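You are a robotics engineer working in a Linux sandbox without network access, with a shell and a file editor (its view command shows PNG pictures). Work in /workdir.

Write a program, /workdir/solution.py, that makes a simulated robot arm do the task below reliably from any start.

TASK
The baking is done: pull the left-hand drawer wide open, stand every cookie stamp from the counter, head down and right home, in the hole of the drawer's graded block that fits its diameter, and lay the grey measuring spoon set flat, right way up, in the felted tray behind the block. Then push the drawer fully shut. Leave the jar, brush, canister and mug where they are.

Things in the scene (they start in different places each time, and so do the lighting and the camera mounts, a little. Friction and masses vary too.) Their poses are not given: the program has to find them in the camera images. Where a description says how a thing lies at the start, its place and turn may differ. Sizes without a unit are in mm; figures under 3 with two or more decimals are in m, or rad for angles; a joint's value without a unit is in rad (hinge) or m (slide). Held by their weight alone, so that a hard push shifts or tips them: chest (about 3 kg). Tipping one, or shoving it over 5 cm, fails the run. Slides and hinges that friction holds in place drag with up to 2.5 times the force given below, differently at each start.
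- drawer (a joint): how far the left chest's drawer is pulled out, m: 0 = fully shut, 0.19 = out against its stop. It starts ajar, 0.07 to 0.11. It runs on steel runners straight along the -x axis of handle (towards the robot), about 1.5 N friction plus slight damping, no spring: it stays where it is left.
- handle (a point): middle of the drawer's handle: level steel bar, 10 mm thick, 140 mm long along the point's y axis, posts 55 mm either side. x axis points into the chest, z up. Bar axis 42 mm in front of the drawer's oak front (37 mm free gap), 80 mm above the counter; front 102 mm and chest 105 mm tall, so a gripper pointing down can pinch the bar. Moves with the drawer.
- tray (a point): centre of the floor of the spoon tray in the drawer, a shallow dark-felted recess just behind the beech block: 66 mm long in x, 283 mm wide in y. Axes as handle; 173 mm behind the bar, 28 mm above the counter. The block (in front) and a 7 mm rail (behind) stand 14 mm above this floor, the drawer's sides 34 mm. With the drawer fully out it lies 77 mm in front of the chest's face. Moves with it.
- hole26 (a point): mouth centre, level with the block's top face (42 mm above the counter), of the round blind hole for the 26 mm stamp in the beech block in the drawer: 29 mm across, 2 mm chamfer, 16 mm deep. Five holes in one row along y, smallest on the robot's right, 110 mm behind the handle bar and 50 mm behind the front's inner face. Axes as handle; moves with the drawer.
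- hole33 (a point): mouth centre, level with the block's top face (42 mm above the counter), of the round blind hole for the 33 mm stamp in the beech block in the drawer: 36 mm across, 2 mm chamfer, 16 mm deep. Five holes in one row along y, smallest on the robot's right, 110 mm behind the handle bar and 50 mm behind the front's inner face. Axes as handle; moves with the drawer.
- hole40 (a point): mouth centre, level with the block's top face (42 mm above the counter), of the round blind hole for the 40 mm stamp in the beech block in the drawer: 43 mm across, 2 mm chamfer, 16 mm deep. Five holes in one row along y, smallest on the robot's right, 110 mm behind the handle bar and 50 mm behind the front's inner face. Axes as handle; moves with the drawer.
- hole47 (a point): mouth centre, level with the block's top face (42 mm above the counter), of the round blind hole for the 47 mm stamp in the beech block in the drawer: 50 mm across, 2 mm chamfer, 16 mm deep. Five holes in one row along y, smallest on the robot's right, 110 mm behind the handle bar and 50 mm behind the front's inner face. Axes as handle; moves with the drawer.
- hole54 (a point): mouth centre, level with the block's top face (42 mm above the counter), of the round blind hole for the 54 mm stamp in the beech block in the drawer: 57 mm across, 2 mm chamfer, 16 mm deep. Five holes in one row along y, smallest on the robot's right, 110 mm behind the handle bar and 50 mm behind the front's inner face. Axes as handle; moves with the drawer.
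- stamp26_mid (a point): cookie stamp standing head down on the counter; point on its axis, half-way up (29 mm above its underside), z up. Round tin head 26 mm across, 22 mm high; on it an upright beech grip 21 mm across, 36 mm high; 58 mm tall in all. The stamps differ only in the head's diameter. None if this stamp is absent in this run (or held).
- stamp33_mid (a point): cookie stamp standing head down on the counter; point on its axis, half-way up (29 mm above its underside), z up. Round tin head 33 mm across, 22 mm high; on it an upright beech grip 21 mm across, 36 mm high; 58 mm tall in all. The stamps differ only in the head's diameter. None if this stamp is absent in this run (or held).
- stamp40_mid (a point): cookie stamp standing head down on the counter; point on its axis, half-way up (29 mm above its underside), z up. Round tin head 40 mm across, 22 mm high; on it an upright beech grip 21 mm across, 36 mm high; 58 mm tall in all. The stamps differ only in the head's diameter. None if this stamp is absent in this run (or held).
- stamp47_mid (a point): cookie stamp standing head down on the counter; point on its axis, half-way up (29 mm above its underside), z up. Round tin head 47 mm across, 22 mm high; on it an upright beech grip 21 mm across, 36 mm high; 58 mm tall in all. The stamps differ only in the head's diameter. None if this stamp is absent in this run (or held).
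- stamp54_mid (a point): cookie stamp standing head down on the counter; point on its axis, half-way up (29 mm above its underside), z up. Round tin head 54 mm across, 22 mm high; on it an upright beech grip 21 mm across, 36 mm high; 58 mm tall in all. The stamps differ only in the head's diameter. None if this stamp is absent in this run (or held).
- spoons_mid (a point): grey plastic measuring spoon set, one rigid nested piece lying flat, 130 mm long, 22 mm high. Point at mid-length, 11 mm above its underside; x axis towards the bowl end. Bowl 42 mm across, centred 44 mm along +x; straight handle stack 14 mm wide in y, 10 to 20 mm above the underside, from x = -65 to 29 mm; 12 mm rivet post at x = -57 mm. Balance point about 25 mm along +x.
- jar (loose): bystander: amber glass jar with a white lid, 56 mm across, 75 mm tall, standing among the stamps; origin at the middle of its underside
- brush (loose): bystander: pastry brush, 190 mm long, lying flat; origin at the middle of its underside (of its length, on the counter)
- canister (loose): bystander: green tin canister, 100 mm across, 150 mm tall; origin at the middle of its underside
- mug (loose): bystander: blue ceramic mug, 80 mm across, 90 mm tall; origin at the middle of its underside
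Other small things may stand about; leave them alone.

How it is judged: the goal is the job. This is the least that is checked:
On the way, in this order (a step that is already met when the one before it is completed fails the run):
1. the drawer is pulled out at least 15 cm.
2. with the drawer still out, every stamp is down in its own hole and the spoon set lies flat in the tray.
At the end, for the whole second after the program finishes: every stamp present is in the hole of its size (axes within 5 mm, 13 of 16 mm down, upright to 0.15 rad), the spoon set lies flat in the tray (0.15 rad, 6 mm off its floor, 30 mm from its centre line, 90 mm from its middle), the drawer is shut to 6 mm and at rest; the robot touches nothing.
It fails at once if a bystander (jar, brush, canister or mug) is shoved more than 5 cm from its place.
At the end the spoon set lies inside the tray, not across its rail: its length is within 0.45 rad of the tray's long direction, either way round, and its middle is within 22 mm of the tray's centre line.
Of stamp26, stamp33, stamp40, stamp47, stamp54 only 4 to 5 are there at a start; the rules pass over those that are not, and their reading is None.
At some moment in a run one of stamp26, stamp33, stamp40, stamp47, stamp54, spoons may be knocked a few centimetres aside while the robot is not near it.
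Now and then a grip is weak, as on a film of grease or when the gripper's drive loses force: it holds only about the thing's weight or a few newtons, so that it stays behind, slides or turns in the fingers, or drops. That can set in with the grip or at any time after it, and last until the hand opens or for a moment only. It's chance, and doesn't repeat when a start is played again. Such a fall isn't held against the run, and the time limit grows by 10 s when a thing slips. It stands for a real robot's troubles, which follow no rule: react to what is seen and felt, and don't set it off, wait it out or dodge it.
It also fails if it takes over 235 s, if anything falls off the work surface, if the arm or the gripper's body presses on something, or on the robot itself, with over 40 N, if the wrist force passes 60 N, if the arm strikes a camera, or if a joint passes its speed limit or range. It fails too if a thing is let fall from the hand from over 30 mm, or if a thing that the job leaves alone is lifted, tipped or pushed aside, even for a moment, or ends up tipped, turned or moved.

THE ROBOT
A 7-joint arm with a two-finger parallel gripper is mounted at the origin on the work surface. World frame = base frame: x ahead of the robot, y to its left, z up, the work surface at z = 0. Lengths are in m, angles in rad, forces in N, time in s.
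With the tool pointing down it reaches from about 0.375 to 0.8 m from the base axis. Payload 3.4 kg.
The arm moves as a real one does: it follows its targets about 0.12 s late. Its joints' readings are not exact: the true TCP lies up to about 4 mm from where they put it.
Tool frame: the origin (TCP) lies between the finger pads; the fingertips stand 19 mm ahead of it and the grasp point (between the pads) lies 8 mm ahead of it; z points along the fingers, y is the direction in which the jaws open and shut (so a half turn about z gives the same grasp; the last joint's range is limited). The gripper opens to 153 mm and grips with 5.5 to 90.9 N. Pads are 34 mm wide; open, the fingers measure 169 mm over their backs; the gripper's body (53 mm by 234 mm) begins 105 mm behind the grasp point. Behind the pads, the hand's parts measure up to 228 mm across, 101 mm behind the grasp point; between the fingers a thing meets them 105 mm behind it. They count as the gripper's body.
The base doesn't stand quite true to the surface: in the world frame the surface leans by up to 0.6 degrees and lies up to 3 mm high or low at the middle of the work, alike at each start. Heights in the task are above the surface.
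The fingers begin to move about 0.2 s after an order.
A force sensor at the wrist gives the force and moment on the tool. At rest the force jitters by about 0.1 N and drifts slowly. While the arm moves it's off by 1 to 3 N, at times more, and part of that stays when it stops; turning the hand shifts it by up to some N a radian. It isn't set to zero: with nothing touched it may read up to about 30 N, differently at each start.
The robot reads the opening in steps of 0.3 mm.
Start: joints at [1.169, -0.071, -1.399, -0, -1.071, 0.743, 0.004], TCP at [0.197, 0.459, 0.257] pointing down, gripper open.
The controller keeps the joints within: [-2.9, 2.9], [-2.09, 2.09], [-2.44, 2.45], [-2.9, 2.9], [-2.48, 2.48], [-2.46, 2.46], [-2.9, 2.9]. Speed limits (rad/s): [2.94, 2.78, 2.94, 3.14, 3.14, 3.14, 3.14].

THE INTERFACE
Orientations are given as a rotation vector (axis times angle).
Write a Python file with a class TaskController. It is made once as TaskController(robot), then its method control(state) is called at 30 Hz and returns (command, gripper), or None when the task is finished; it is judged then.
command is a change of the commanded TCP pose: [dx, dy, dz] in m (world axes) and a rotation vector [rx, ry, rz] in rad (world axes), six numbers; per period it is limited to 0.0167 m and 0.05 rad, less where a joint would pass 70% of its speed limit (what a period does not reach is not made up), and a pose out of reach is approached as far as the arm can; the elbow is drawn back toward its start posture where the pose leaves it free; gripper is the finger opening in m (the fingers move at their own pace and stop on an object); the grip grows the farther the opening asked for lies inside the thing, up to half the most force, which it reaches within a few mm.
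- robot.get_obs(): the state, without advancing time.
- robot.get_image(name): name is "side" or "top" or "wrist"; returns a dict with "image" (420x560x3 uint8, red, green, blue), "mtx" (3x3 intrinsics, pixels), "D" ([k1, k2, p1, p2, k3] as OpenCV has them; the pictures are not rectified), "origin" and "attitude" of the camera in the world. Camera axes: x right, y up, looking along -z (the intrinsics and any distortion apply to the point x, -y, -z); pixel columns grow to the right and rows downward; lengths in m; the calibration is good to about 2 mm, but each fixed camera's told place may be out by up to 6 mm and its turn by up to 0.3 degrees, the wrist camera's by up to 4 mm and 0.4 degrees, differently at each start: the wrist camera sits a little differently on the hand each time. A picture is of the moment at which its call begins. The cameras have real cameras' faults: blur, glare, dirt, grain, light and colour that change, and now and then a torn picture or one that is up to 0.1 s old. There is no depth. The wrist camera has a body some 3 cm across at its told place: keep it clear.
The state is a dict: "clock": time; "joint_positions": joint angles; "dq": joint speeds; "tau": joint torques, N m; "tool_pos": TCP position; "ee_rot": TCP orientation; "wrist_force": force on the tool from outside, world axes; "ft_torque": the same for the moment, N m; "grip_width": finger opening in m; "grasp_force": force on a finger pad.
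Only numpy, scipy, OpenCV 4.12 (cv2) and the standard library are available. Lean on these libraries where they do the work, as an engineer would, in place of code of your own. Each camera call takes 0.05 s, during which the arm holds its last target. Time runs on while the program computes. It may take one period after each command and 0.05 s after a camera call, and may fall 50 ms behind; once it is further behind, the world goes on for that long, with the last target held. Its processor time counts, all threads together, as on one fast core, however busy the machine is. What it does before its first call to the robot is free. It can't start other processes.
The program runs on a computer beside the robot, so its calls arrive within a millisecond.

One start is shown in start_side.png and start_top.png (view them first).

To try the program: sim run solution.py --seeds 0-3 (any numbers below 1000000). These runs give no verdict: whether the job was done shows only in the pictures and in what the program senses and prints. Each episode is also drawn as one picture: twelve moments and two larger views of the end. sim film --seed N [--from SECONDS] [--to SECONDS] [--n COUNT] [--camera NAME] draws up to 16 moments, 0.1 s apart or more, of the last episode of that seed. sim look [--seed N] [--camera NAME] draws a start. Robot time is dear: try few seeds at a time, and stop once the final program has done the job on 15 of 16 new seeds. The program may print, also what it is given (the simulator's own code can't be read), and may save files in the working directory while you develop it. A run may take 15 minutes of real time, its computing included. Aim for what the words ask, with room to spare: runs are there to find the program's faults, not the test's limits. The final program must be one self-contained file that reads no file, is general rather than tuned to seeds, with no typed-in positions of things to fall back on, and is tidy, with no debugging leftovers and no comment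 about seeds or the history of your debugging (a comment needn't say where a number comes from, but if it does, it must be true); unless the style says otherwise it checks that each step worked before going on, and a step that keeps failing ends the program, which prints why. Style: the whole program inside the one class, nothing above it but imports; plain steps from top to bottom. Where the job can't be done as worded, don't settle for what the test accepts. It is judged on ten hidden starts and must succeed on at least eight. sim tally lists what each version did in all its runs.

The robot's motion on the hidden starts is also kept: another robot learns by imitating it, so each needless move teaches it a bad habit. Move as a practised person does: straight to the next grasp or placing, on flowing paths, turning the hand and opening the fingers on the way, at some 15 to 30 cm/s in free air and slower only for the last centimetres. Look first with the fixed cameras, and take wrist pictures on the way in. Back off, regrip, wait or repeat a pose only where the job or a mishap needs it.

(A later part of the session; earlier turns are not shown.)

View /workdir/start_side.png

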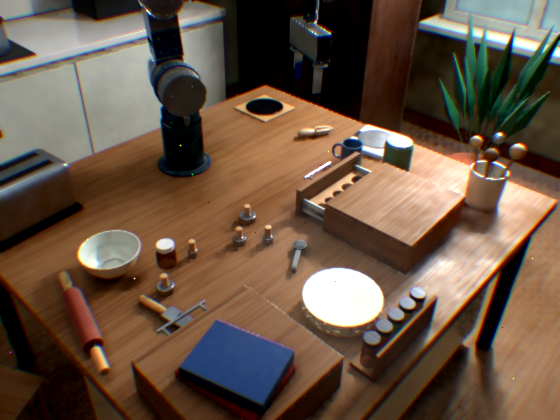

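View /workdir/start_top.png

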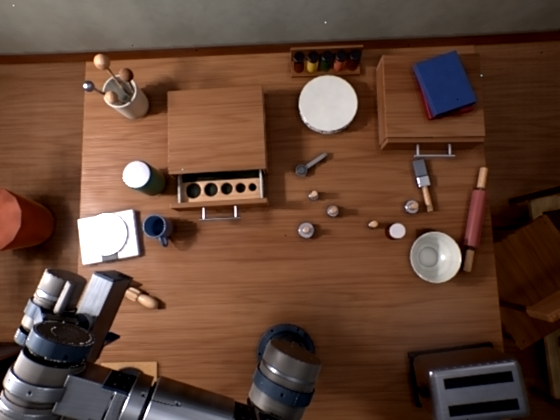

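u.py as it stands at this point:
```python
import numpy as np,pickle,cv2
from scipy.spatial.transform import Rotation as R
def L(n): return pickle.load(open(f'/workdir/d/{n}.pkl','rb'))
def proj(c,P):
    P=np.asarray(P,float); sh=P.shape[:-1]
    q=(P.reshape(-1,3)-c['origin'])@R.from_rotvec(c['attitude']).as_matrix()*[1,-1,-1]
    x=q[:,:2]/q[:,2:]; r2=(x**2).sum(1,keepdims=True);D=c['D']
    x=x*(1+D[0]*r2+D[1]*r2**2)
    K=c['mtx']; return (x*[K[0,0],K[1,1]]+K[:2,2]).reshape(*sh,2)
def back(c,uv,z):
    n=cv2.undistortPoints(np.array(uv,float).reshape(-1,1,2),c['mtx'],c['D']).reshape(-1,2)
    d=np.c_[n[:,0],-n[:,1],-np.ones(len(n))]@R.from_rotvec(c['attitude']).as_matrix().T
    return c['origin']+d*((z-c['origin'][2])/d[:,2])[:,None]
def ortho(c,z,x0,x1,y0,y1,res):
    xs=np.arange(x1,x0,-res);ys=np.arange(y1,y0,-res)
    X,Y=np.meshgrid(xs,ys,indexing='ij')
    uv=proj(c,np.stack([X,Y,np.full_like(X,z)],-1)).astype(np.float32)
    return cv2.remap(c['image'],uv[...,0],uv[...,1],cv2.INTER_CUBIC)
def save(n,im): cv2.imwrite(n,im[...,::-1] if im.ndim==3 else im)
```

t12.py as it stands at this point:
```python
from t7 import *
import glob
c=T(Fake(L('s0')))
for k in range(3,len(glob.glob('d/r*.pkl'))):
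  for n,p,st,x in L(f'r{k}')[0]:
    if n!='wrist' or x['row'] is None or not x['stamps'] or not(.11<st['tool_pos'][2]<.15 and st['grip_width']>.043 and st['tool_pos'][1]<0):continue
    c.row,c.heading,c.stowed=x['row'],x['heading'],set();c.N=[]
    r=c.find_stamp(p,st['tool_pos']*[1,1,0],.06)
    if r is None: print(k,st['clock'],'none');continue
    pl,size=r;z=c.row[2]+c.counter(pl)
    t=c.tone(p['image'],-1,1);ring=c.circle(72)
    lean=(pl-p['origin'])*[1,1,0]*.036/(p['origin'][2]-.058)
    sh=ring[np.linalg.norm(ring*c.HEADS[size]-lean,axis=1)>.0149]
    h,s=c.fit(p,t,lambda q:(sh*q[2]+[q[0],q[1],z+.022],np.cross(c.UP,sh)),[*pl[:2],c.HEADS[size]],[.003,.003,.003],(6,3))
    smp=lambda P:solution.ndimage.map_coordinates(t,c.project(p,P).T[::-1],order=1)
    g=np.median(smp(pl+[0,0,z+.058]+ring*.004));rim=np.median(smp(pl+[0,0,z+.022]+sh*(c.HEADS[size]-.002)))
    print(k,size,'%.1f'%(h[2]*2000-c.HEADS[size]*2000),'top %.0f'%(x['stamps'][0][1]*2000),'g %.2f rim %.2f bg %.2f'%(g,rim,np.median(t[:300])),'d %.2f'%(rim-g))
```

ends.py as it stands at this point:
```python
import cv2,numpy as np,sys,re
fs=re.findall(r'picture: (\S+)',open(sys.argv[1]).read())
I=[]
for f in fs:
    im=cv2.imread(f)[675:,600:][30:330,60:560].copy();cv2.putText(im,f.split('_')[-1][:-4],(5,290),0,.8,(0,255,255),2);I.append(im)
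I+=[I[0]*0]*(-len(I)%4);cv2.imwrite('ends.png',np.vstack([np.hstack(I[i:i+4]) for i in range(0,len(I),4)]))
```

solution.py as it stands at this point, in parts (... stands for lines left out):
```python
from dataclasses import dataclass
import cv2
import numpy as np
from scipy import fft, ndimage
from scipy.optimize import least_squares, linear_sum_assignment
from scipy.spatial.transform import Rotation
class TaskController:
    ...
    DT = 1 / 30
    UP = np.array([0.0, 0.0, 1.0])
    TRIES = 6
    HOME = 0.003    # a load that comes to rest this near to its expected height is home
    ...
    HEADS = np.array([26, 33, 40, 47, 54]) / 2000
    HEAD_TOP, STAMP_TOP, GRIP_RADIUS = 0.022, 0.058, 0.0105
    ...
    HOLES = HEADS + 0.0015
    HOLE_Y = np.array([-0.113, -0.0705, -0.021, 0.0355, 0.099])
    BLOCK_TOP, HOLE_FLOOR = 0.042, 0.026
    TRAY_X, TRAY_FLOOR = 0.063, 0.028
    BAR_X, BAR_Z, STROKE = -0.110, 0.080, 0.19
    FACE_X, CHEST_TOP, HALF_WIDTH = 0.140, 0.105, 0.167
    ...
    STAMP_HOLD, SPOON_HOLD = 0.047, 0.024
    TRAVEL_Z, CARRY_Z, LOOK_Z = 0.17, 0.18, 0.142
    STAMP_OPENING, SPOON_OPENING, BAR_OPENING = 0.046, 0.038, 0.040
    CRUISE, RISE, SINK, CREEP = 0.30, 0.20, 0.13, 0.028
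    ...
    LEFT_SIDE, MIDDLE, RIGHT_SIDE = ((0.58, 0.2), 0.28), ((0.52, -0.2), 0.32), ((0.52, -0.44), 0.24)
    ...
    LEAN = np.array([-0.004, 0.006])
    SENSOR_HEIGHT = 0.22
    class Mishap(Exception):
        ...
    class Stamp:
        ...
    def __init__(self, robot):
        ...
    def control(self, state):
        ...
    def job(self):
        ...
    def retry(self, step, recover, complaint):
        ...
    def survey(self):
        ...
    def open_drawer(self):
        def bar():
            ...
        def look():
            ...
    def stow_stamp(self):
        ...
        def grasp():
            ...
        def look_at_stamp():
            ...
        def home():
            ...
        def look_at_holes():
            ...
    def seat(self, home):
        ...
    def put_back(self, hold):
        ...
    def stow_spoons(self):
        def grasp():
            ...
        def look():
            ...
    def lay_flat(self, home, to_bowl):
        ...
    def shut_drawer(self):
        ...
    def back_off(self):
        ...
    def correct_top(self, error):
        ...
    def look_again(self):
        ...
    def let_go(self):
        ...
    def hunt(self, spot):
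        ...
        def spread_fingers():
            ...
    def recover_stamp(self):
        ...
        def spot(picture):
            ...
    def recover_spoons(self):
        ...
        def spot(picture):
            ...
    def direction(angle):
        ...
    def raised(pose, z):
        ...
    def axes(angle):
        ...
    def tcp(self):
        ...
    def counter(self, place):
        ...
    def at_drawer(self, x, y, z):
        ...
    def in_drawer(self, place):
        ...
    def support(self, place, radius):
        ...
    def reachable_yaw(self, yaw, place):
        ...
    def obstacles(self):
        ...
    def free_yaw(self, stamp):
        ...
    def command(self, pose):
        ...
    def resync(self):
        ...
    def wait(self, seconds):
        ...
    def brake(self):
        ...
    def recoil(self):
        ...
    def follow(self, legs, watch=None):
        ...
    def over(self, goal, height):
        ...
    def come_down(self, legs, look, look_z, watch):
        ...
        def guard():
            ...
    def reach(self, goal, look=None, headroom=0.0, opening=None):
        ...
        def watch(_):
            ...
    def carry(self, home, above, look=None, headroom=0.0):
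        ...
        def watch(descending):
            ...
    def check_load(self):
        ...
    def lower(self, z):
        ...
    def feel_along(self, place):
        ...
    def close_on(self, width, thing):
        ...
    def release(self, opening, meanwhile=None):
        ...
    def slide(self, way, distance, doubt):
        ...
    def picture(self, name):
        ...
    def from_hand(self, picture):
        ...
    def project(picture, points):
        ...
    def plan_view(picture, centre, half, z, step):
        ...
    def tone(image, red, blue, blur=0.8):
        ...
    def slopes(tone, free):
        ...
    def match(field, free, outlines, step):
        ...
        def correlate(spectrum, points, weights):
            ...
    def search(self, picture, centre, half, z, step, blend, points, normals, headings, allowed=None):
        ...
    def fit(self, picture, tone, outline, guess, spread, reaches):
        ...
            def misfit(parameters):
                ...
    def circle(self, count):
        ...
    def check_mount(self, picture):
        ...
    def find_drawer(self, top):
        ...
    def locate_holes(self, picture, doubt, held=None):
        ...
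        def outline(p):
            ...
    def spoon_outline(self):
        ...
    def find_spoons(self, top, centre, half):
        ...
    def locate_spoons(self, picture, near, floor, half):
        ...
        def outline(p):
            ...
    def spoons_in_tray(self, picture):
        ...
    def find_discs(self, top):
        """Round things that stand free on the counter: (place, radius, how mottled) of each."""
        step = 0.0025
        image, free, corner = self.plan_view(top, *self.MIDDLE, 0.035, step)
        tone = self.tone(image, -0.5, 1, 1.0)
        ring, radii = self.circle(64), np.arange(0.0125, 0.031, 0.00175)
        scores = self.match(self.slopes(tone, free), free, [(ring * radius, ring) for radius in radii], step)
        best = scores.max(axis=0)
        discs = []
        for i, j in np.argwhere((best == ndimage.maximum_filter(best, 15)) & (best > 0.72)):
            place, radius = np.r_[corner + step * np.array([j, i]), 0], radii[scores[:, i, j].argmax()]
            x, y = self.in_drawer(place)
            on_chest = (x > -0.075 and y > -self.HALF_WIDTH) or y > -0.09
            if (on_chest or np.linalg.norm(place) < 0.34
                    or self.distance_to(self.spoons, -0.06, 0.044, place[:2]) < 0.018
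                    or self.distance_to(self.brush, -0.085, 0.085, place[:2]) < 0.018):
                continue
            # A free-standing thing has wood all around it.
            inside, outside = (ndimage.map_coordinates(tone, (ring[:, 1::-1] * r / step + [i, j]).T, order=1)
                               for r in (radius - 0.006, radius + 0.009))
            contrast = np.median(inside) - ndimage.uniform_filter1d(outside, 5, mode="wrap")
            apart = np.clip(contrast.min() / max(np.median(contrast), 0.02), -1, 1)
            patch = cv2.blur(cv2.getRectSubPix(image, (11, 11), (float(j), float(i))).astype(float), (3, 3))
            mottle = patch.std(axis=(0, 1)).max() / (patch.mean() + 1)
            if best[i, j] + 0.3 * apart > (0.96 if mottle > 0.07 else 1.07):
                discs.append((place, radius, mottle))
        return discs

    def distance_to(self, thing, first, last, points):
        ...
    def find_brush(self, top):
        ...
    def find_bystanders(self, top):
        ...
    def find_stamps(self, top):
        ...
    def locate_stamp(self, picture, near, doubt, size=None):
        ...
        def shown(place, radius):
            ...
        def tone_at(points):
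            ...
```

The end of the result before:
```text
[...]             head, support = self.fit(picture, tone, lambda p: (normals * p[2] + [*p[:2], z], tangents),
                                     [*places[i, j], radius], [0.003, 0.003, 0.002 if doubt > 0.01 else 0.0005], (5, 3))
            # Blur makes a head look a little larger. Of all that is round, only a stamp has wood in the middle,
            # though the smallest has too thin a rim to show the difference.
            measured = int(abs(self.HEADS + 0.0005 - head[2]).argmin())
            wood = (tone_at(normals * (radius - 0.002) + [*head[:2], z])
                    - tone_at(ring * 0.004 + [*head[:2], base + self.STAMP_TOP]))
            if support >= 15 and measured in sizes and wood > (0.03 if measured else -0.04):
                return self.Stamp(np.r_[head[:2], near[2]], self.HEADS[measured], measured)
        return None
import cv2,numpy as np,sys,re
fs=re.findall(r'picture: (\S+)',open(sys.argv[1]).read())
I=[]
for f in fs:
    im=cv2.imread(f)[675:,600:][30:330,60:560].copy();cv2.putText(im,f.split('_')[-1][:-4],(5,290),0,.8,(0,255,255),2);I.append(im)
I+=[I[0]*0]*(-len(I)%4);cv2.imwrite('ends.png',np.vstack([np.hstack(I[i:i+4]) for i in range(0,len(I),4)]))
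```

```bash
cd /workdir && awk 'length>120' solution.py; sim run solution.py --seeds 100-103 > o1.txt; cat o1.txt; python3 ends.py o1.txt
```

```text
seed 100: ran (65.27 s, 0.4 s of it while the program computed)
  peaks (forces smoothed over 0.04 s; joint_speed as a share of its limit): {'wrist_N': 9.26, 'joint_speed': 0.29}
  printed:
    Done: 5 stamps and the spoon set are in the shut drawer.
seed 101: ran (60.9 s, 0.53 s of it while the program computed)
  peaks (forces smoothed over 0.04 s; joint_speed as a share of its limit): {'wrist_N': 8.87, 'joint_speed': 0.31}
  printed:
    Done: 5 stamps and the spoon set are in the shut drawer.
seed 102: ran (60.4 s, 0.57 s of it while the program computed)
  peaks (forces smoothed over 0.04 s; joint_speed as a share of its limit): {'wrist_N': 10.29, 'joint_speed': 0.35}
  printed:
    15.8 s: the thing has moved.
    Done: 4 stamps and the spoon set are in the shut drawer.
seed 103: ran (66.82 s, 0.32 s of it while the program computed)
  peaks (forces smoothed over 0.04 s; joint_speed as a share of its limit): {'wrist_N': 11.57, 'joint_speed': 0.32}
  printed:
    Done: 5 stamps and the spoon set are in the shut drawer.
seed 100 drawn, picture: /workdir/pics/film_74_100.png
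seed 101 drawn, picture: /workdir/pics/film_74_101.png
seed 102 drawn, picture: /workdir/pics/film_74_102.png
seed 103 drawn, picture: /workdir/pics/film_74_103.png
4 run
```

View /workdir/ends.png

View /workdir/pics/film_74_102.png

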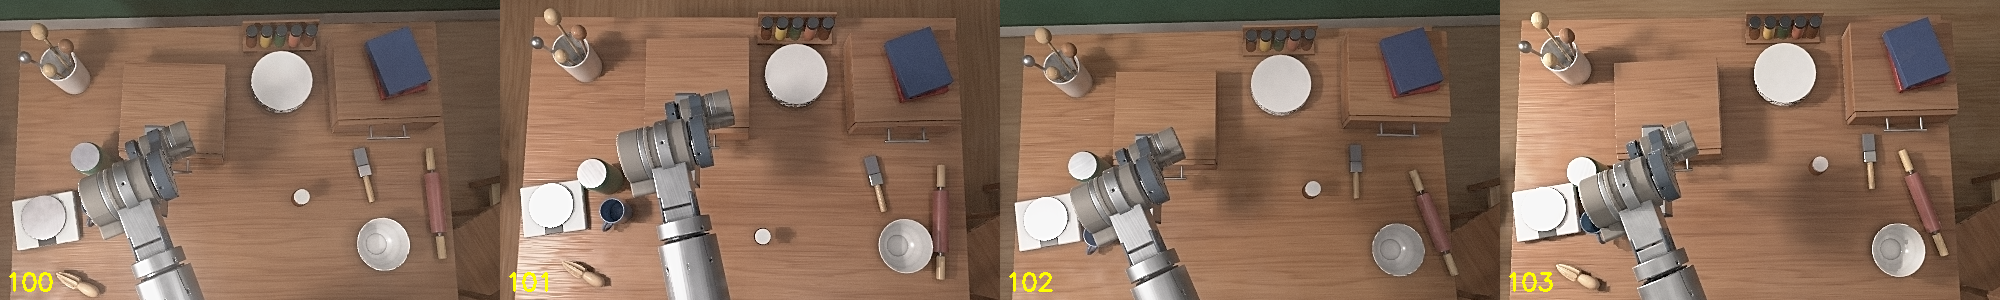

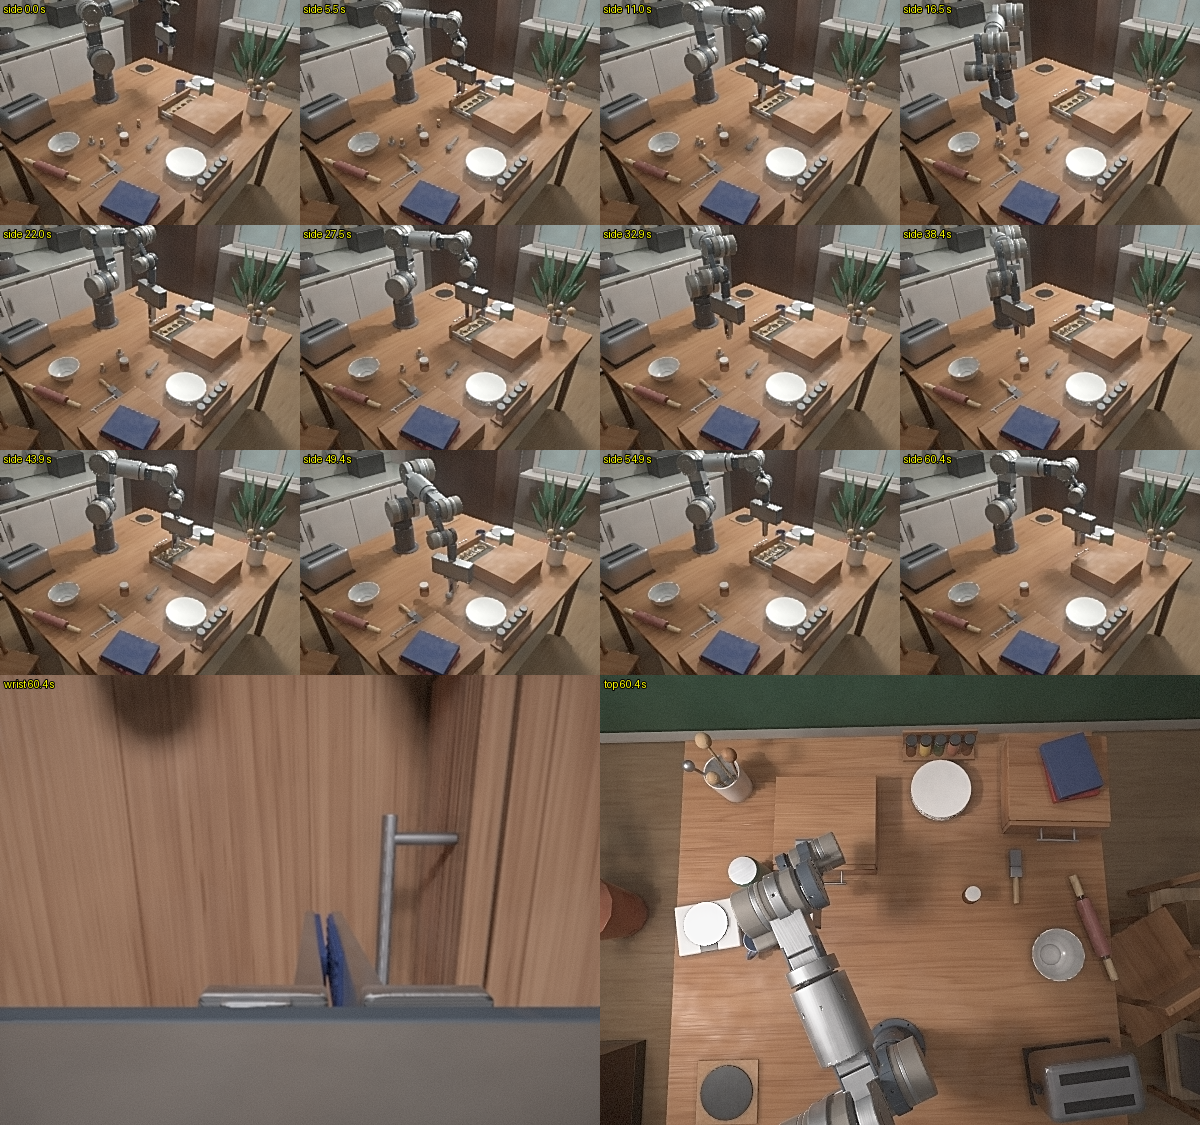

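```bash
cd /workdir && sim film --seed 100 --from 59 --to 62 --n 4 --camera wrist; sim film --seed 101 --from 54.6 --to 57.6 --n 4 --camera wrist; sim film --seed 102 --from 54.1 --to 57.1 --n 4 --camera wrist;  sim film --seed 103 --from 60.5 --to 63.5 --n 4 --camera wrist
```

```bash
cd /workdir && sim run solution.py --seeds 104-107 > o2.txt; cat o2.txt; python3 ends.py o2.txt
```

```text
picture: /workdir/pics/part_1_100.png
picture: /workdir/pics/part_2_101.png
picture: /workdir/pics/part_3_102.png
picture: /workdir/pics/part_4_103.png
```

```text
seed 104: ran (57.07 s, 0.13 s of it while the program computed)
  peaks (forces smoothed over 0.04 s; joint_speed as a share of its limit): {'wrist_N': 8.92, 'joint_speed': 0.29}
  printed:
    Done: 4 stamps and the spoon set are in the shut drawer.
seed 105: ran (59.55 s, 0.18 s of it while the program computed)
  peaks (forces smoothed over 0.04 s; joint_speed as a share of its limit): {'wrist_N': 8.46, 'joint_speed': 0.32}
  printed:
    Done: 4 stamps and the spoon set are in the shut drawer.
seed 106: ran (65.41 s, 0.17 s of it while the program computed)
  peaks (forces smoothed over 0.04 s; joint_speed as a share of its limit): {'wrist_N': 10.41, 'joint_speed': 0.3}
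  printed:
    Done: 5 stamps and the spoon set are in the shut drawer.
seed 107: ran (67.33 s, 0.19 s of it while the program computed)
  peaks (forces smoothed over 0.04 s; joint_speed as a share of its limit): {'wrist_N': 7.18, 'joint_speed': 0.3}
  printed:
    Done: 5 stamps and the spoon set are in the shut drawer.
seed 104 drawn, picture: /workdir/pics/film_78_104.png
seed 105 drawn, picture: /workdir/pics/film_78_105.png
seed 106 drawn, picture: /workdir/pics/film_78_106.png
seed 107 drawn, picture: /workdir/pics/film_78_107.png
4 run
```

View /workdir/pics/part_1_100.png

View /workdir/ends.png

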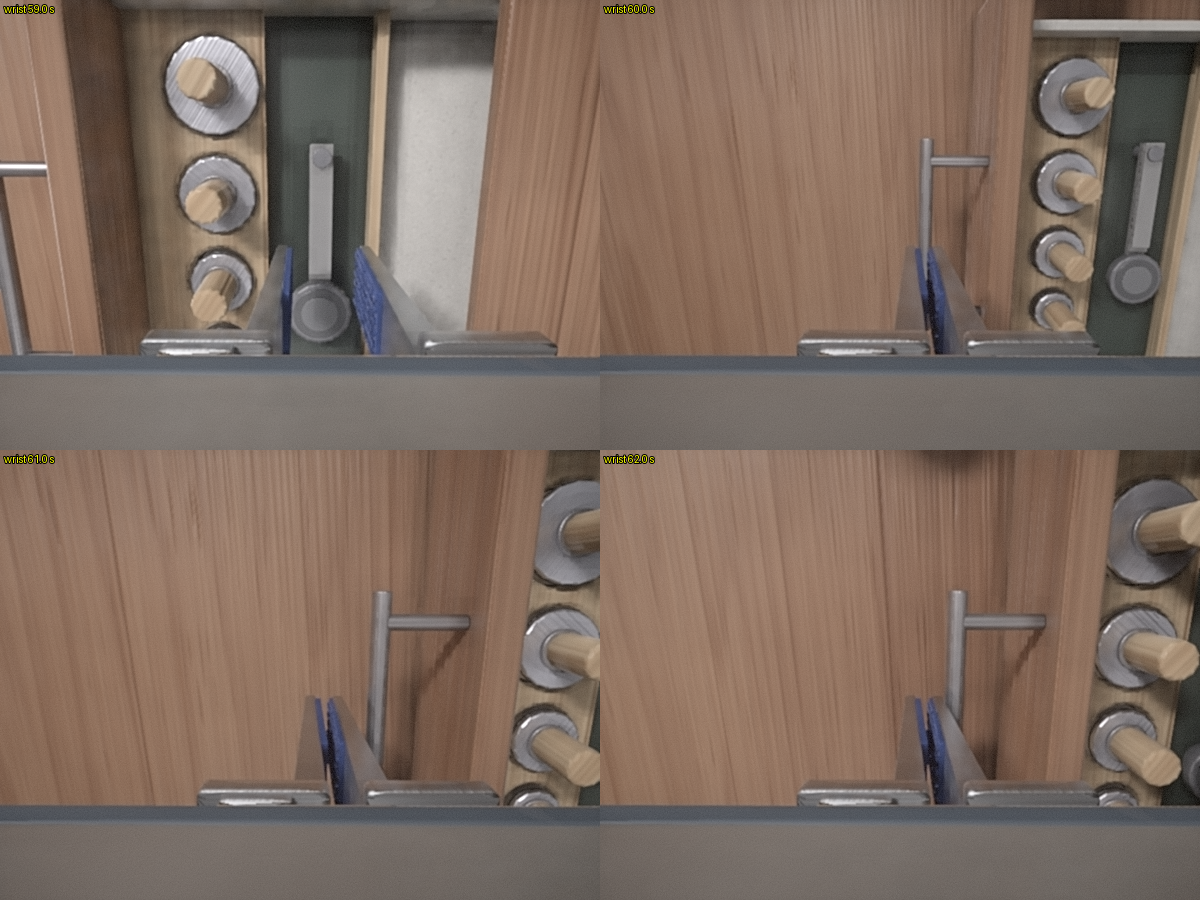

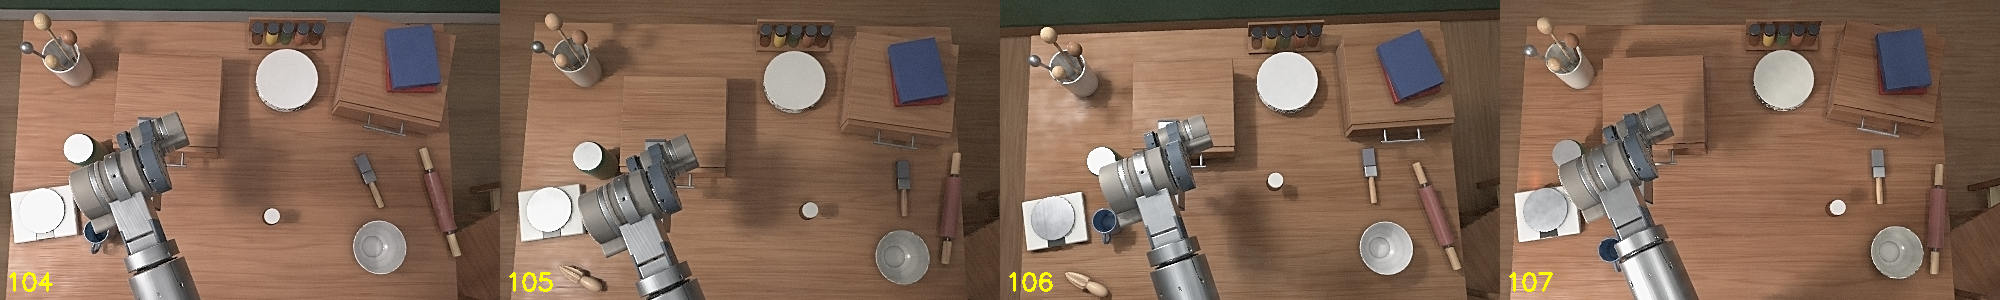

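```bash
cd /workdir && sim run solution.py --seeds 108-111 > o3.txt; cat o3.txt
```

```text
seed 108: ran (57.28 s, 0.45 s of it while the program computed)
  peaks (forces smoothed over 0.04 s; joint_speed as a share of its limit): {'wrist_N': 10.49, 'joint_speed': 0.29}
  printed:
    Done: 4 stamps and the spoon set are in the shut drawer.
seed 109: ran (61.42 s, 0.38 s of it while the program computed)
  peaks (forces smoothed over 0.04 s; joint_speed as a share of its limit): {'wrist_N': 10.66, 'joint_speed': 0.31}
  printed:
    Done: 4 stamps and the spoon set are in the shut drawer.
seed 110: ran (63.37 s, 0.33 s of it while the program computed)
  peaks (forces smoothed over 0.04 s; joint_speed as a share of its limit): {'wrist_N': 10.78, 'joint_speed': 0.31}
  printed:
    Done: 5 stamps and the spoon set are in the shut drawer.
seed 111: ran (57.38 s, 0.41 s of it while the program computed)
  peaks (forces smoothed over 0.04 s; joint_speed as a share of its limit): {'wrist_N': 8.53, 'joint_speed': 0.31}
  printed:
    Done: 4 stamps and the spoon set are in the shut drawer.
seed 108 drawn, picture: /workdir/pics/film_82_108.png
seed 109 drawn, picture: /workdir/pics/film_82_109.png
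seed 110 drawn, picture: /workdir/pics/film_82_110.png
seed 111 drawn, picture: /workdir/pics/film_82_111.png
4 run
```

```bash
cd /workdir && sim run solution.py --seeds 112-115 > o4.txt; cat o4.txt; cat o3.txt o4.txt > o34.txt; python3 ends.py o34.txt
```

```text
seed 112: ran (59.88 s, 0.26 s of it while the program computed)
  peaks (forces smoothed over 0.04 s; joint_speed as a share of its limit): {'wrist_N': 12.72, 'joint_speed': 0.3}
  printed:
    18.7 s: the load slipped out of the fingers.
    Done: 4 stamps and the spoon set are in the shut drawer.
seed 113: ran (55.92 s, 0.25 s of it while the program computed)
  peaks (forces smoothed over 0.04 s; joint_speed as a share of its limit): {'wrist_N': 9.28, 'joint_speed': 0.31}
  printed:
    Done: 4 stamps and the spoon set are in the shut drawer.
seed 114: ran (62.54 s, 0.29 s of it while the program computed)
  peaks (forces smoothed over 0.04 s; joint_speed as a share of its limit): {'wrist_N': 8.23, 'joint_speed': 0.34}
  printed:
    15.7 s: the thing has moved.
    38.9 s: the load slipped out of the fingers.
    Done: 4 stamps and the spoon set are in the shut drawer.
seed 115: ran (62.6 s, 0.17 s of it while the program computed)
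  peaks (forces smoothed over 0.04 s; joint_speed as a share of its limit): {'wrist_N': 9.07, 'joint_speed': 0.3}
  printed:
    Done: 5 stamps and the spoon set are in the shut drawer.
seed 112 drawn, picture: /workdir/pics/film_86_112.png
seed 113 drawn, picture: /workdir/pics/film_86_113.png
seed 114 drawn, picture: /workdir/pics/film_86_114.png
seed 115 drawn, picture: /workdir/pics/film_86_115.png
4 run
```

```bash
cd /workdir && cat > chk.py <<'E'
import re,subprocess,cv2,numpy as np
txt=''.join(open(f'o{i}.txt').read() for i in (1,2,3,4))
runs=re.findall(r'seed (\d+): ran \(([\d.]+) s',txt)
W=[];S=[]
for s,T in runs:
    T=float(T)
    o=subprocess.run(f'sim film --seed {s} --from {T-5.7:.1f} --to {T-5.4:.1f} --n 4 --camera wrist',shell=True,capture_output=True,text=True).stdout
    im=cv2.imread(re.search(r'picture: (\S+)',o).group(1))[:360,200:600].copy()
    cv2.putText(im,s,(5,340),0,.8,(0,255,255),2);W.append(im)
cv2.imwrite('seated.png',np.vstack([np.hstack(W[i:i+4]) for i in range(0,16,4)]))
E
python3 chk.py; for s in 102 104 105 108 109 111 112 113 114; do sim look --seed $s --camera top; done
```

View /workdir/ends.png

View /workdir/seated.png

```text
picture: /workdir/pics/look_9.png
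picture: /workdir/pics/look_10.png
picture: /workdir/pics/look_11.png
picture: /workdir/pics/look_12.png
picture: /workdir/pics/look_13.png
picture: /workdir/pics/look_14.png
picture: /workdir/pics/look_15.png
picture: /workdir/pics/look_16.png
picture: /workdir/pics/look_17.png
```

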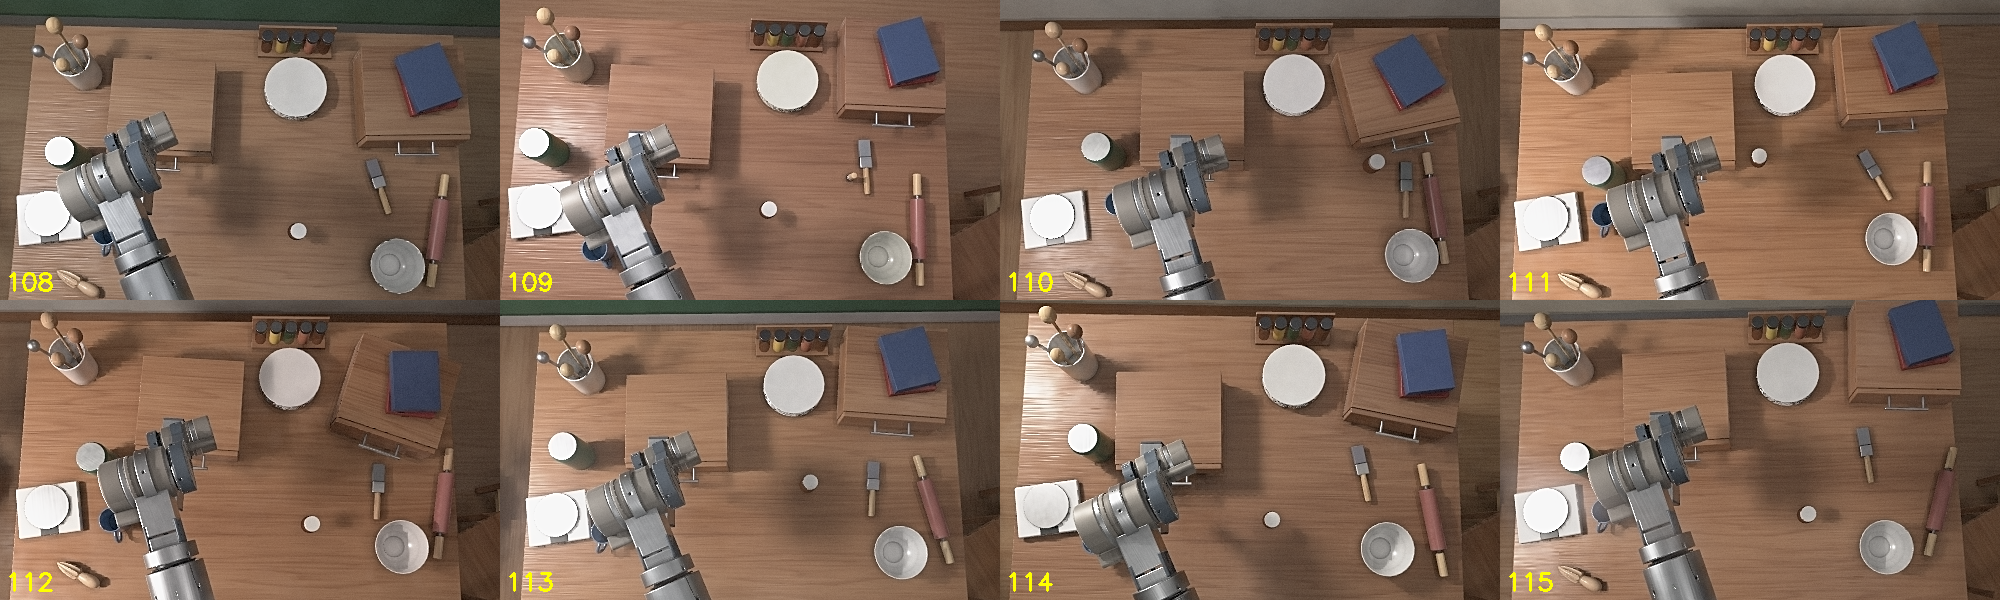

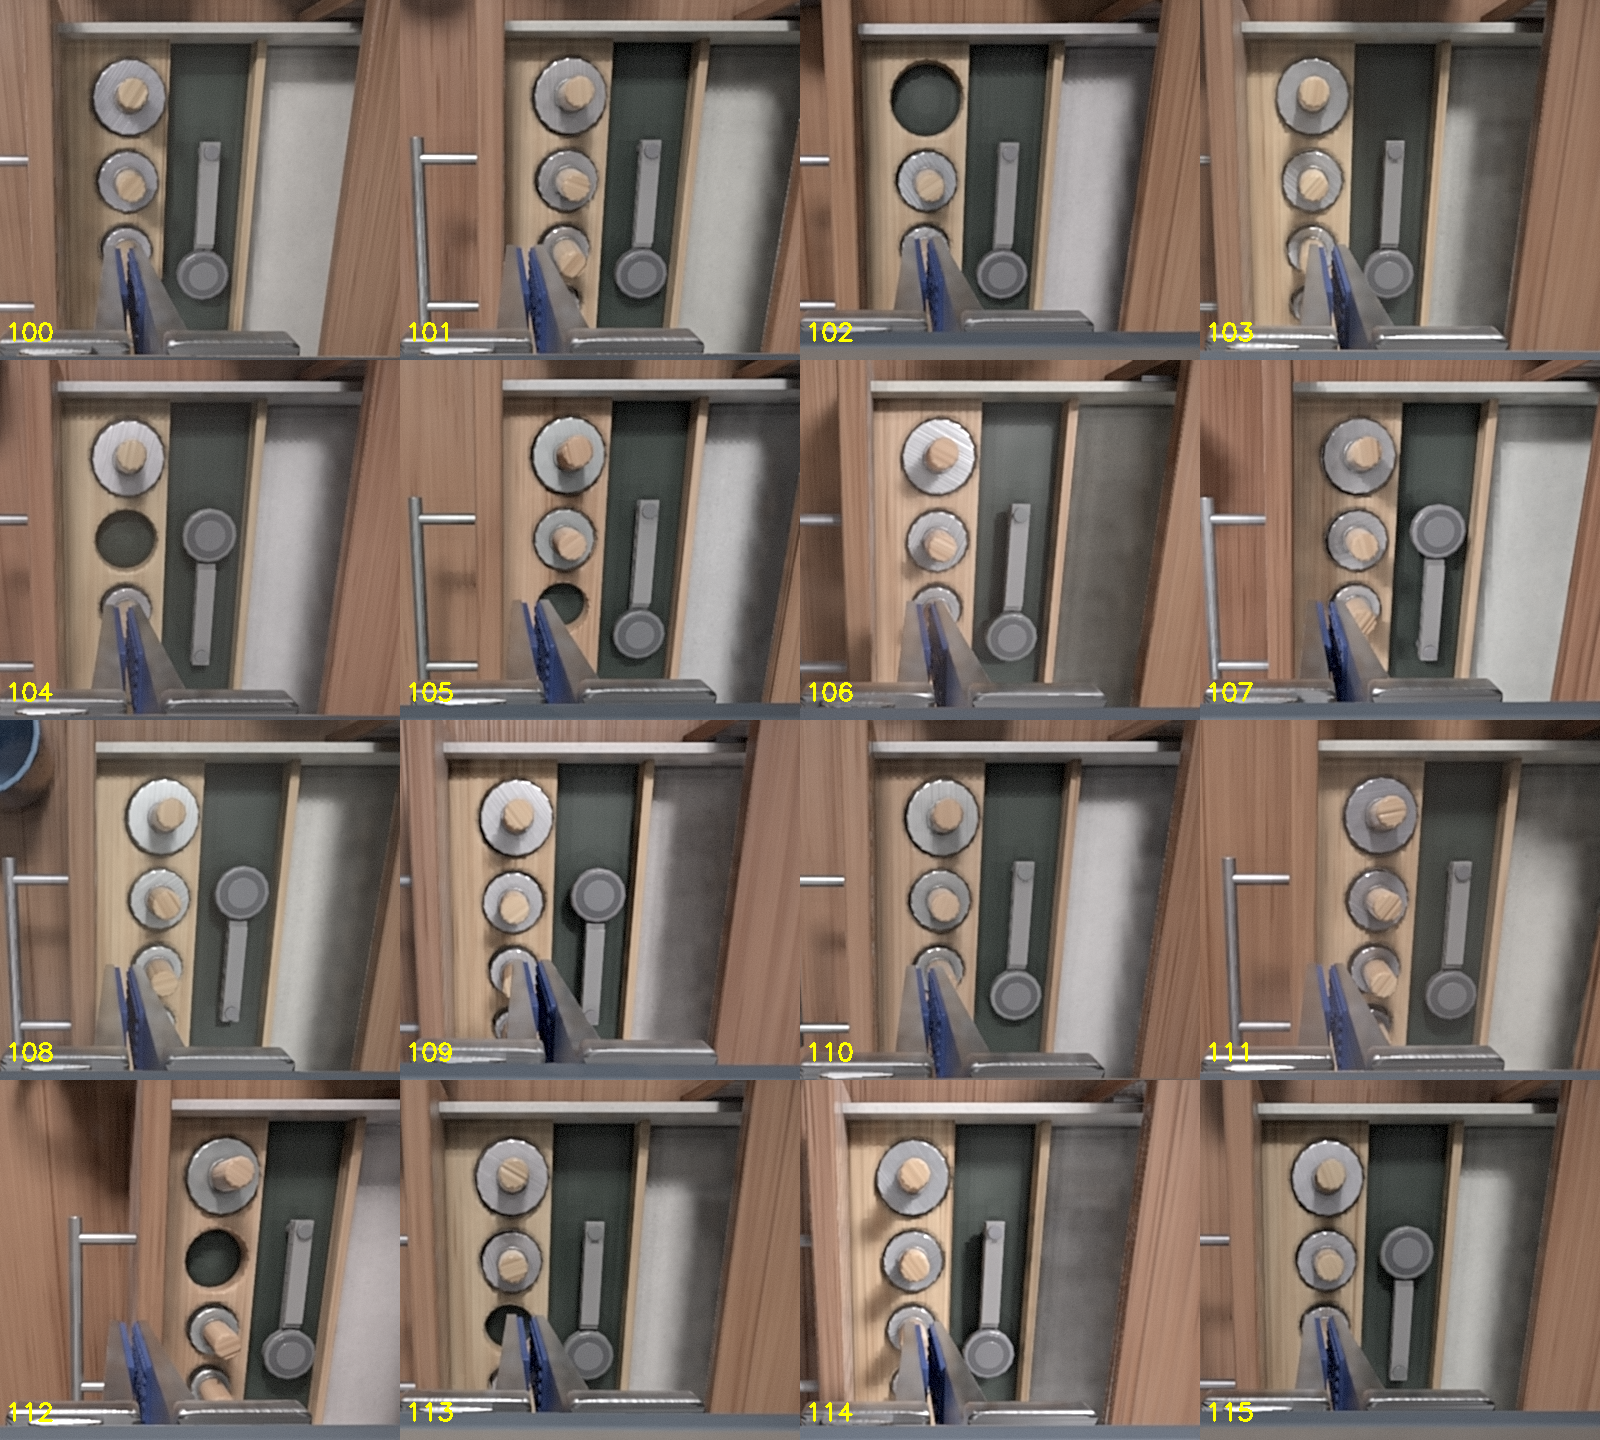

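```bash
cd /workdir && python3 -c "
import cv2,numpy as np
S=[102,104,105,108,109,111,112,113,114];I=[]
for k,s in enumerate(S):
    im=cv2.imread(f'pics/look_{9+k}.png');h,w=im.shape[:2]
    im=cv2.resize(im[int(h*.25):int(h*.72),int(w*.38):int(w*.88)],(600,424),interpolation=cv2.INTER_CUBIC);cv2.putText(im,str(s),(5,410),0,.8,(0,255,255),2);I.append(im)
print(h,w)
cv2.imwrite('starts.png',np.vstack([np.hstack(I[i:i+3]) for i in (0,3,6)]))"; sim film --seed 109 --from 0 --to 55 --n 12 --camera top; cat t7.py; sim tally | tail -8
```

View /workdir/starts.png

```text
420 560
picture: /workdir/pics/part_21_109.png
from u import *
import solution,time,sys
np.set_printoptions(precision=4,suppress=True,linewidth=160)
class Fake:
    def __init__(s,d): s.d=d
    def get_obs(s): return s.d['st']
    def get_image(s,n): return s.d[n][0]
class T(solution.TaskController):
    def note(s,*a):
        if a[0]=='disc': s.D.append(a[1:])
        else: s.N.append(a)
if __name__=='__main__':
  import glob
  for k in range(len(glob.glob('d/s*.pkl'))):
    c=T(Fake(L(f's{k}')));c.D=[];c.N=[];t=time.time();c.survey();t=time.time()-t
    print(k,round(t,2),c.row,round(c.heading,2),np.round(c.mount_errors,4),[round(r*2000) for r in [a.radius for a in c.stamps]])
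version 9, dev3.py: 2 runs, on seeds 9-10; peak wrist force 8 N, highest fall 97 mm, largest shift of a thing to be left alone 0 mm
version 10, dev3.py: 4 runs, on seeds 11-14; peak wrist force 9 N, highest fall 108 mm, largest shift of a thing to be left alone 87 mm
version 11, dev.py: 12 runs, on seeds 20-27; peak wrist force 14 N, highest fall 2 mm, largest shift of a thing to be left alone 0 mm
version 12, dev4.py: 2 runs, on seeds 28-29; peak wrist force 98 N, highest fall 1 mm, largest shift of a thing to be left alone 0 mm
version 13, dev5.py: 3 runs, on seeds 30-32; peak wrist force 35 N, highest fall 115 mm, largest shift of a thing to be left alone 0 mm
version 14, dev4.py: 2 runs, on seeds 28-29; peak wrist force 19 N, highest fall 2 mm, largest shift of a thing to be left alone 0 mm
version 15, dev4.py: 2 runs, on seeds 28-29; peak wrist force 23 N, highest fall 4 mm, largest shift of a thing to be left alone 0 mm
version 16, solution.py as it stands: 16 runs, on seeds 100-115; peak wrist force 13 N, highest fall 0 mm, largest shift of a thing to be left alone 0 mm
```

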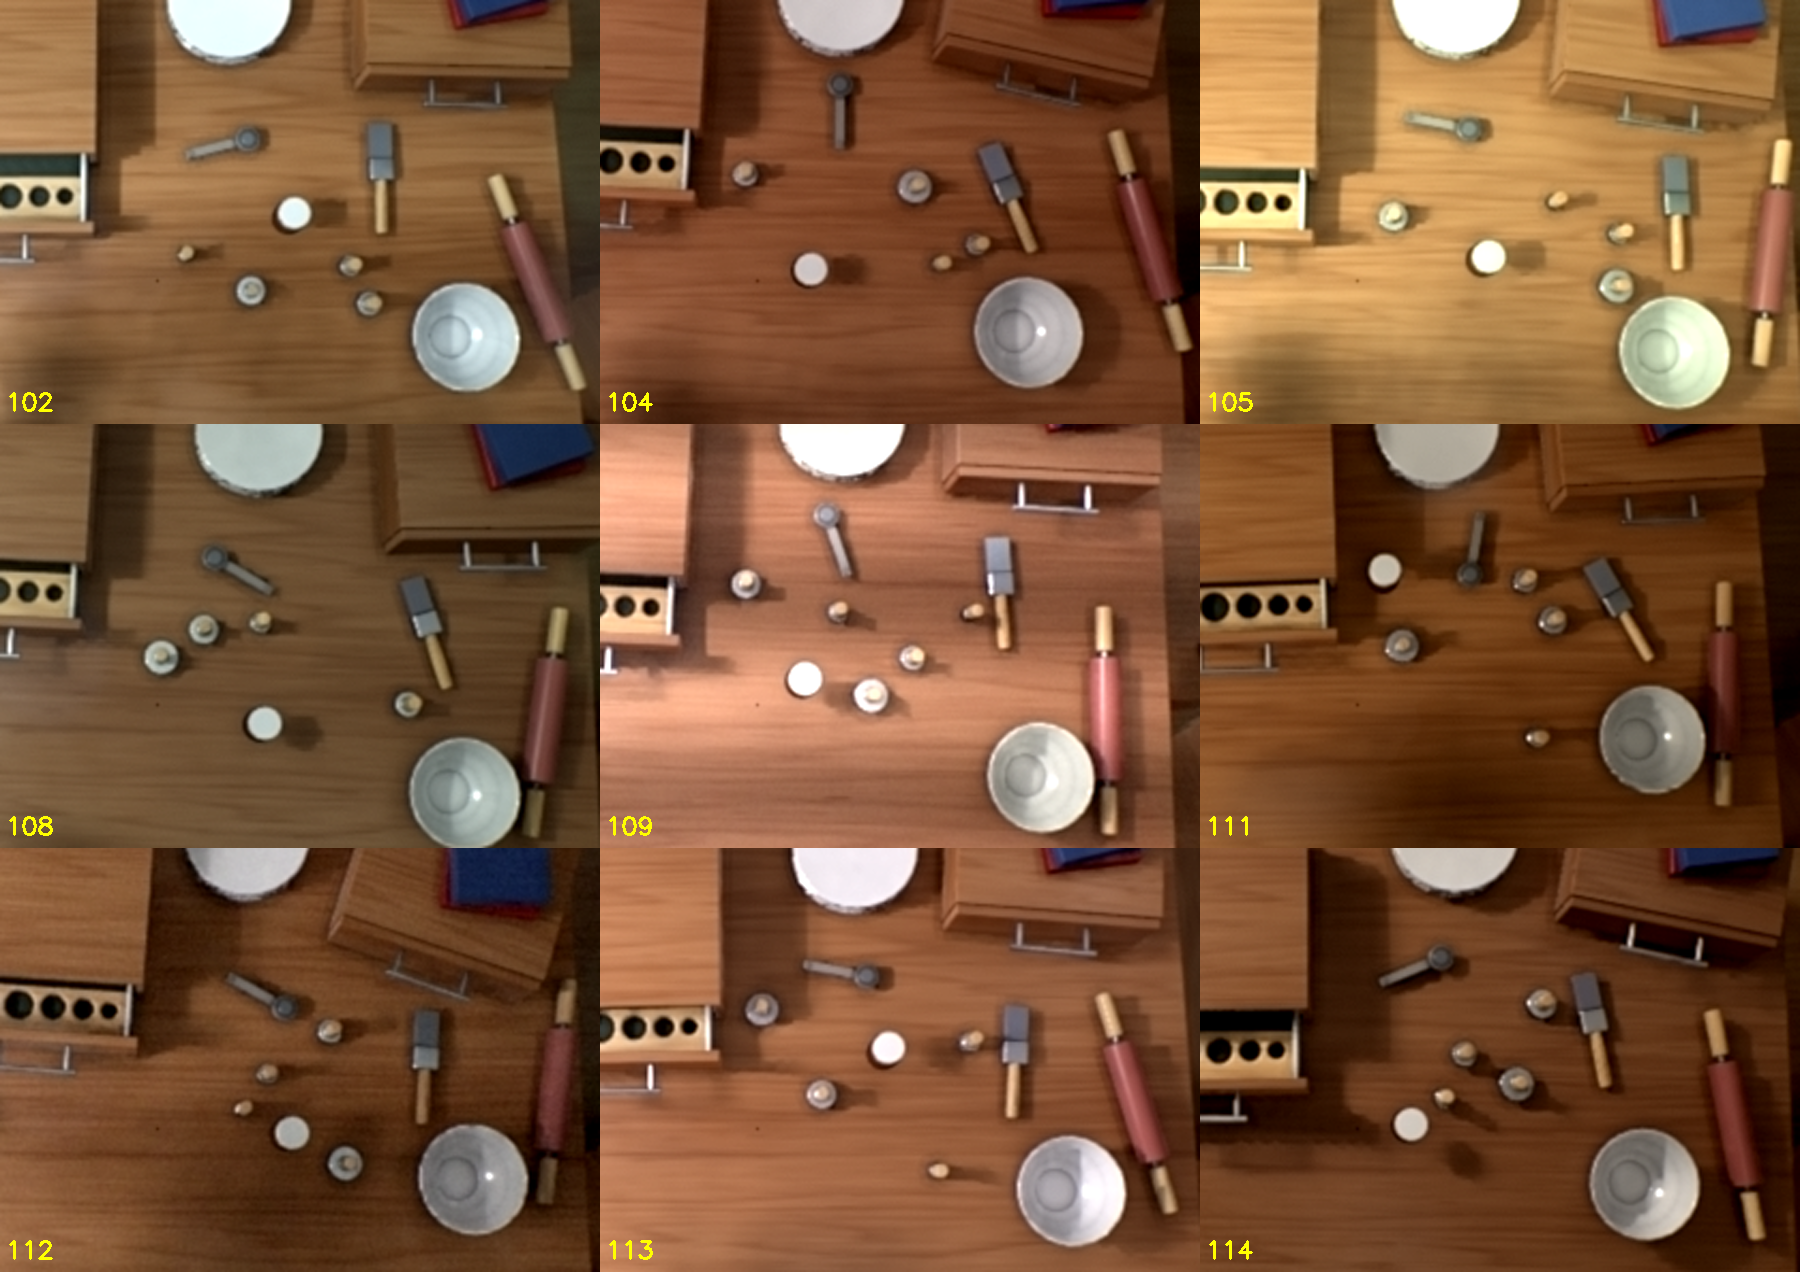

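```bash
cd /workdir && cat > t12.py <<'E'
from u import *
import cv2,numpy as np
src=open('solution.py').read()
src=src.replace("            if (on_chest or","            self.C.append((place,radius,best[i,j],self.distance_to(self.brush,-0.085,0.085,place[:2])))\n            if (on_chest or")
src=src.replace("            if best[i, j] + 0.3 * apart >","            print('  disc',place[:2].round(3),round(radius*2000),'edge',round(float(best[i,j]),2),'apart',round(float(apart),2),'mottle',round(mottle,2),'to brush',round(self.C[-1][3],3))\n            if best[i, j] + 0.3 * apart >")
ns={};exec(src,ns)
from t7 import Fake
for k in (0,1):
    d=L(f's{k}');d['top'][0]['image']=cv2.imread('pics/look_13.png')[...,::-1].copy()
    c=ns['TaskController'](Fake(d));c.C=[];top=c.picture('top');c.find_drawer(top);c.spoons=c.find_spoons(top,*c.MIDDLE);c.brush=c.find_brush(top)
    print('brush',c.brush.round(3));print(len(c.find_discs(top)))
    print([(p[:2].round(3),round(float(b),2),round(x,3)) for p,r,b,x in c.C if x<.06])
E
python3 t12.py; grep -niE 'seed|debug|note\(|open\(|pickle' solution.py; sim tally
```

```text
brush [ 0.589 -0.446  0.   ]
  disc [ 0.76  -0.483] 25 edge 0.75 apart -0.34 mottle 0.63 to brush 0.093
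  disc [ 0.555 -0.392] 25 edge 0.87 apart 0.86 mottle 0.35 to brush 0.053
  disc [ 0.48 -0.29] 42 edge 0.97 apart 0.77 mottle 0.16 to brush 0.158
  disc [ 0.42  -0.223] 56 edge 0.98 apart 0.85 mottle 0.12 to brush 0.239
  disc [ 0.558 -0.17 ] 32 edge 0.92 apart 0.9 mottle 0.29 to brush 0.276
  disc [ 0.448 -0.118] 56 edge 0.98 apart 0.9 mottle 0.0 to brush 0.333
  disc [ 0.605 -0.023] 46 edge 0.98 apart 0.63 mottle 0.28 to brush 0.423
6
[(array([ 0.508, -0.44 ]), 0.83, np.float64(0.006)), (array([ 0.598, -0.438]), 0.73, np.float64(0.008)), (array([ 0.653, -0.438]), 0.83, np.float64(0.008)), (array([ 0.555, -0.392]), 0.87, np.float64(0.053))]
brush [ 0.598 -0.431  0.   ]
  disc [ 0.775 -0.468] 25 edge 0.76 apart -0.39 mottle 0.64 to brush 0.099
  disc [ 0.568 -0.388] 25 edge 0.88 apart -0.15 mottle 0.31 to brush 0.043
  disc [ 0.485 -0.275] 42 edge 0.97 apart 0.78 mottle 0.16 to brush 0.158
  disc [ 0.422 -0.208] 56 edge 0.98 apart 0.84 mottle 0.12 to brush 0.241
  disc [ 0.56  -0.153] 32 edge 0.92 apart 0.88 mottle 0.31 to brush 0.278
  disc [ 0.45 -0.1 ] 56 edge 0.99 apart 0.9 mottle 0.0 to brush 0.337
  disc [0.608 0.   ] 50 edge 0.98 apart 0.62 mottle 0.27 to brush 0.431
5
[(array([ 0.52 , -0.428]), 0.83, np.float64(0.003)), (array([ 0.608, -0.422]), 0.73, np.float64(0.008)), (array([ 0.663, -0.422]), 0.84, np.float64(0.008)), (array([ 0.568, -0.388]), 0.88, np.float64(0.043))]
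versions 1-4: 29 runs
version 5, dev.py: 2 runs, on seeds 0-1; peak wrist force 11 N, highest fall 0 mm, largest shift of a thing to be left alone 0 mm
version 6, dev.py: 4 runs, on seeds 0-1; peak wrist force 67 N, highest fall 0 mm, largest shift of a thing to be left alone 0 mm
version 7, dev2.py: 4 runs, on seeds 1-4; peak wrist force 13 N, highest fall 0 mm, largest shift of a thing to be left alone 0 mm
version 8, dev2.py: 4 runs, on seeds 5-8; peak wrist force 14 N, highest fall 0 mm, largest shift of a thing to be left alone 0 mm
version 9, dev3.py: 2 runs, on seeds 9-10; peak wrist force 8 N, highest fall 97 mm, largest shift of a thing to be left alone 0 mm
version 10, dev3.py: 4 runs, on seeds 11-14; peak wrist force 9 N, highest fall 108 mm, largest shift of a thing to be left alone 87 mm
version 11, dev.py: 12 runs, on seeds 20-27; peak wrist force 14 N, highest fall 2 mm, largest shift of a thing to be left alone 0 mm
version 12, dev4.py: 2 runs, on seeds 28-29; peak wrist force 98 N, highest fall 1 mm, largest shift of a thing to be left alone 0 mm
version 13, dev5.py: 3 runs, on seeds 30-32; peak wrist force 35 N, highest fall 115 mm, largest shift of a thing to be left alone 0 mm
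version 14, dev4.py: 2 runs, on seeds 28-29; peak wrist force 19 N, highest fall 2 mm, largest shift of a thing to be left alone 0 mm
version 15, dev4.py: 2 runs, on seeds 28-29; peak wrist force 23 N, highest fall 4 mm, largest shift of a thing to be left alone 0 mm
version 16, solution.py as it stands: 16 runs, on seeds 100-115; peak wrist force 13 N, highest fall 0 mm, largest shift of a thing to be left alone 0 mm
```

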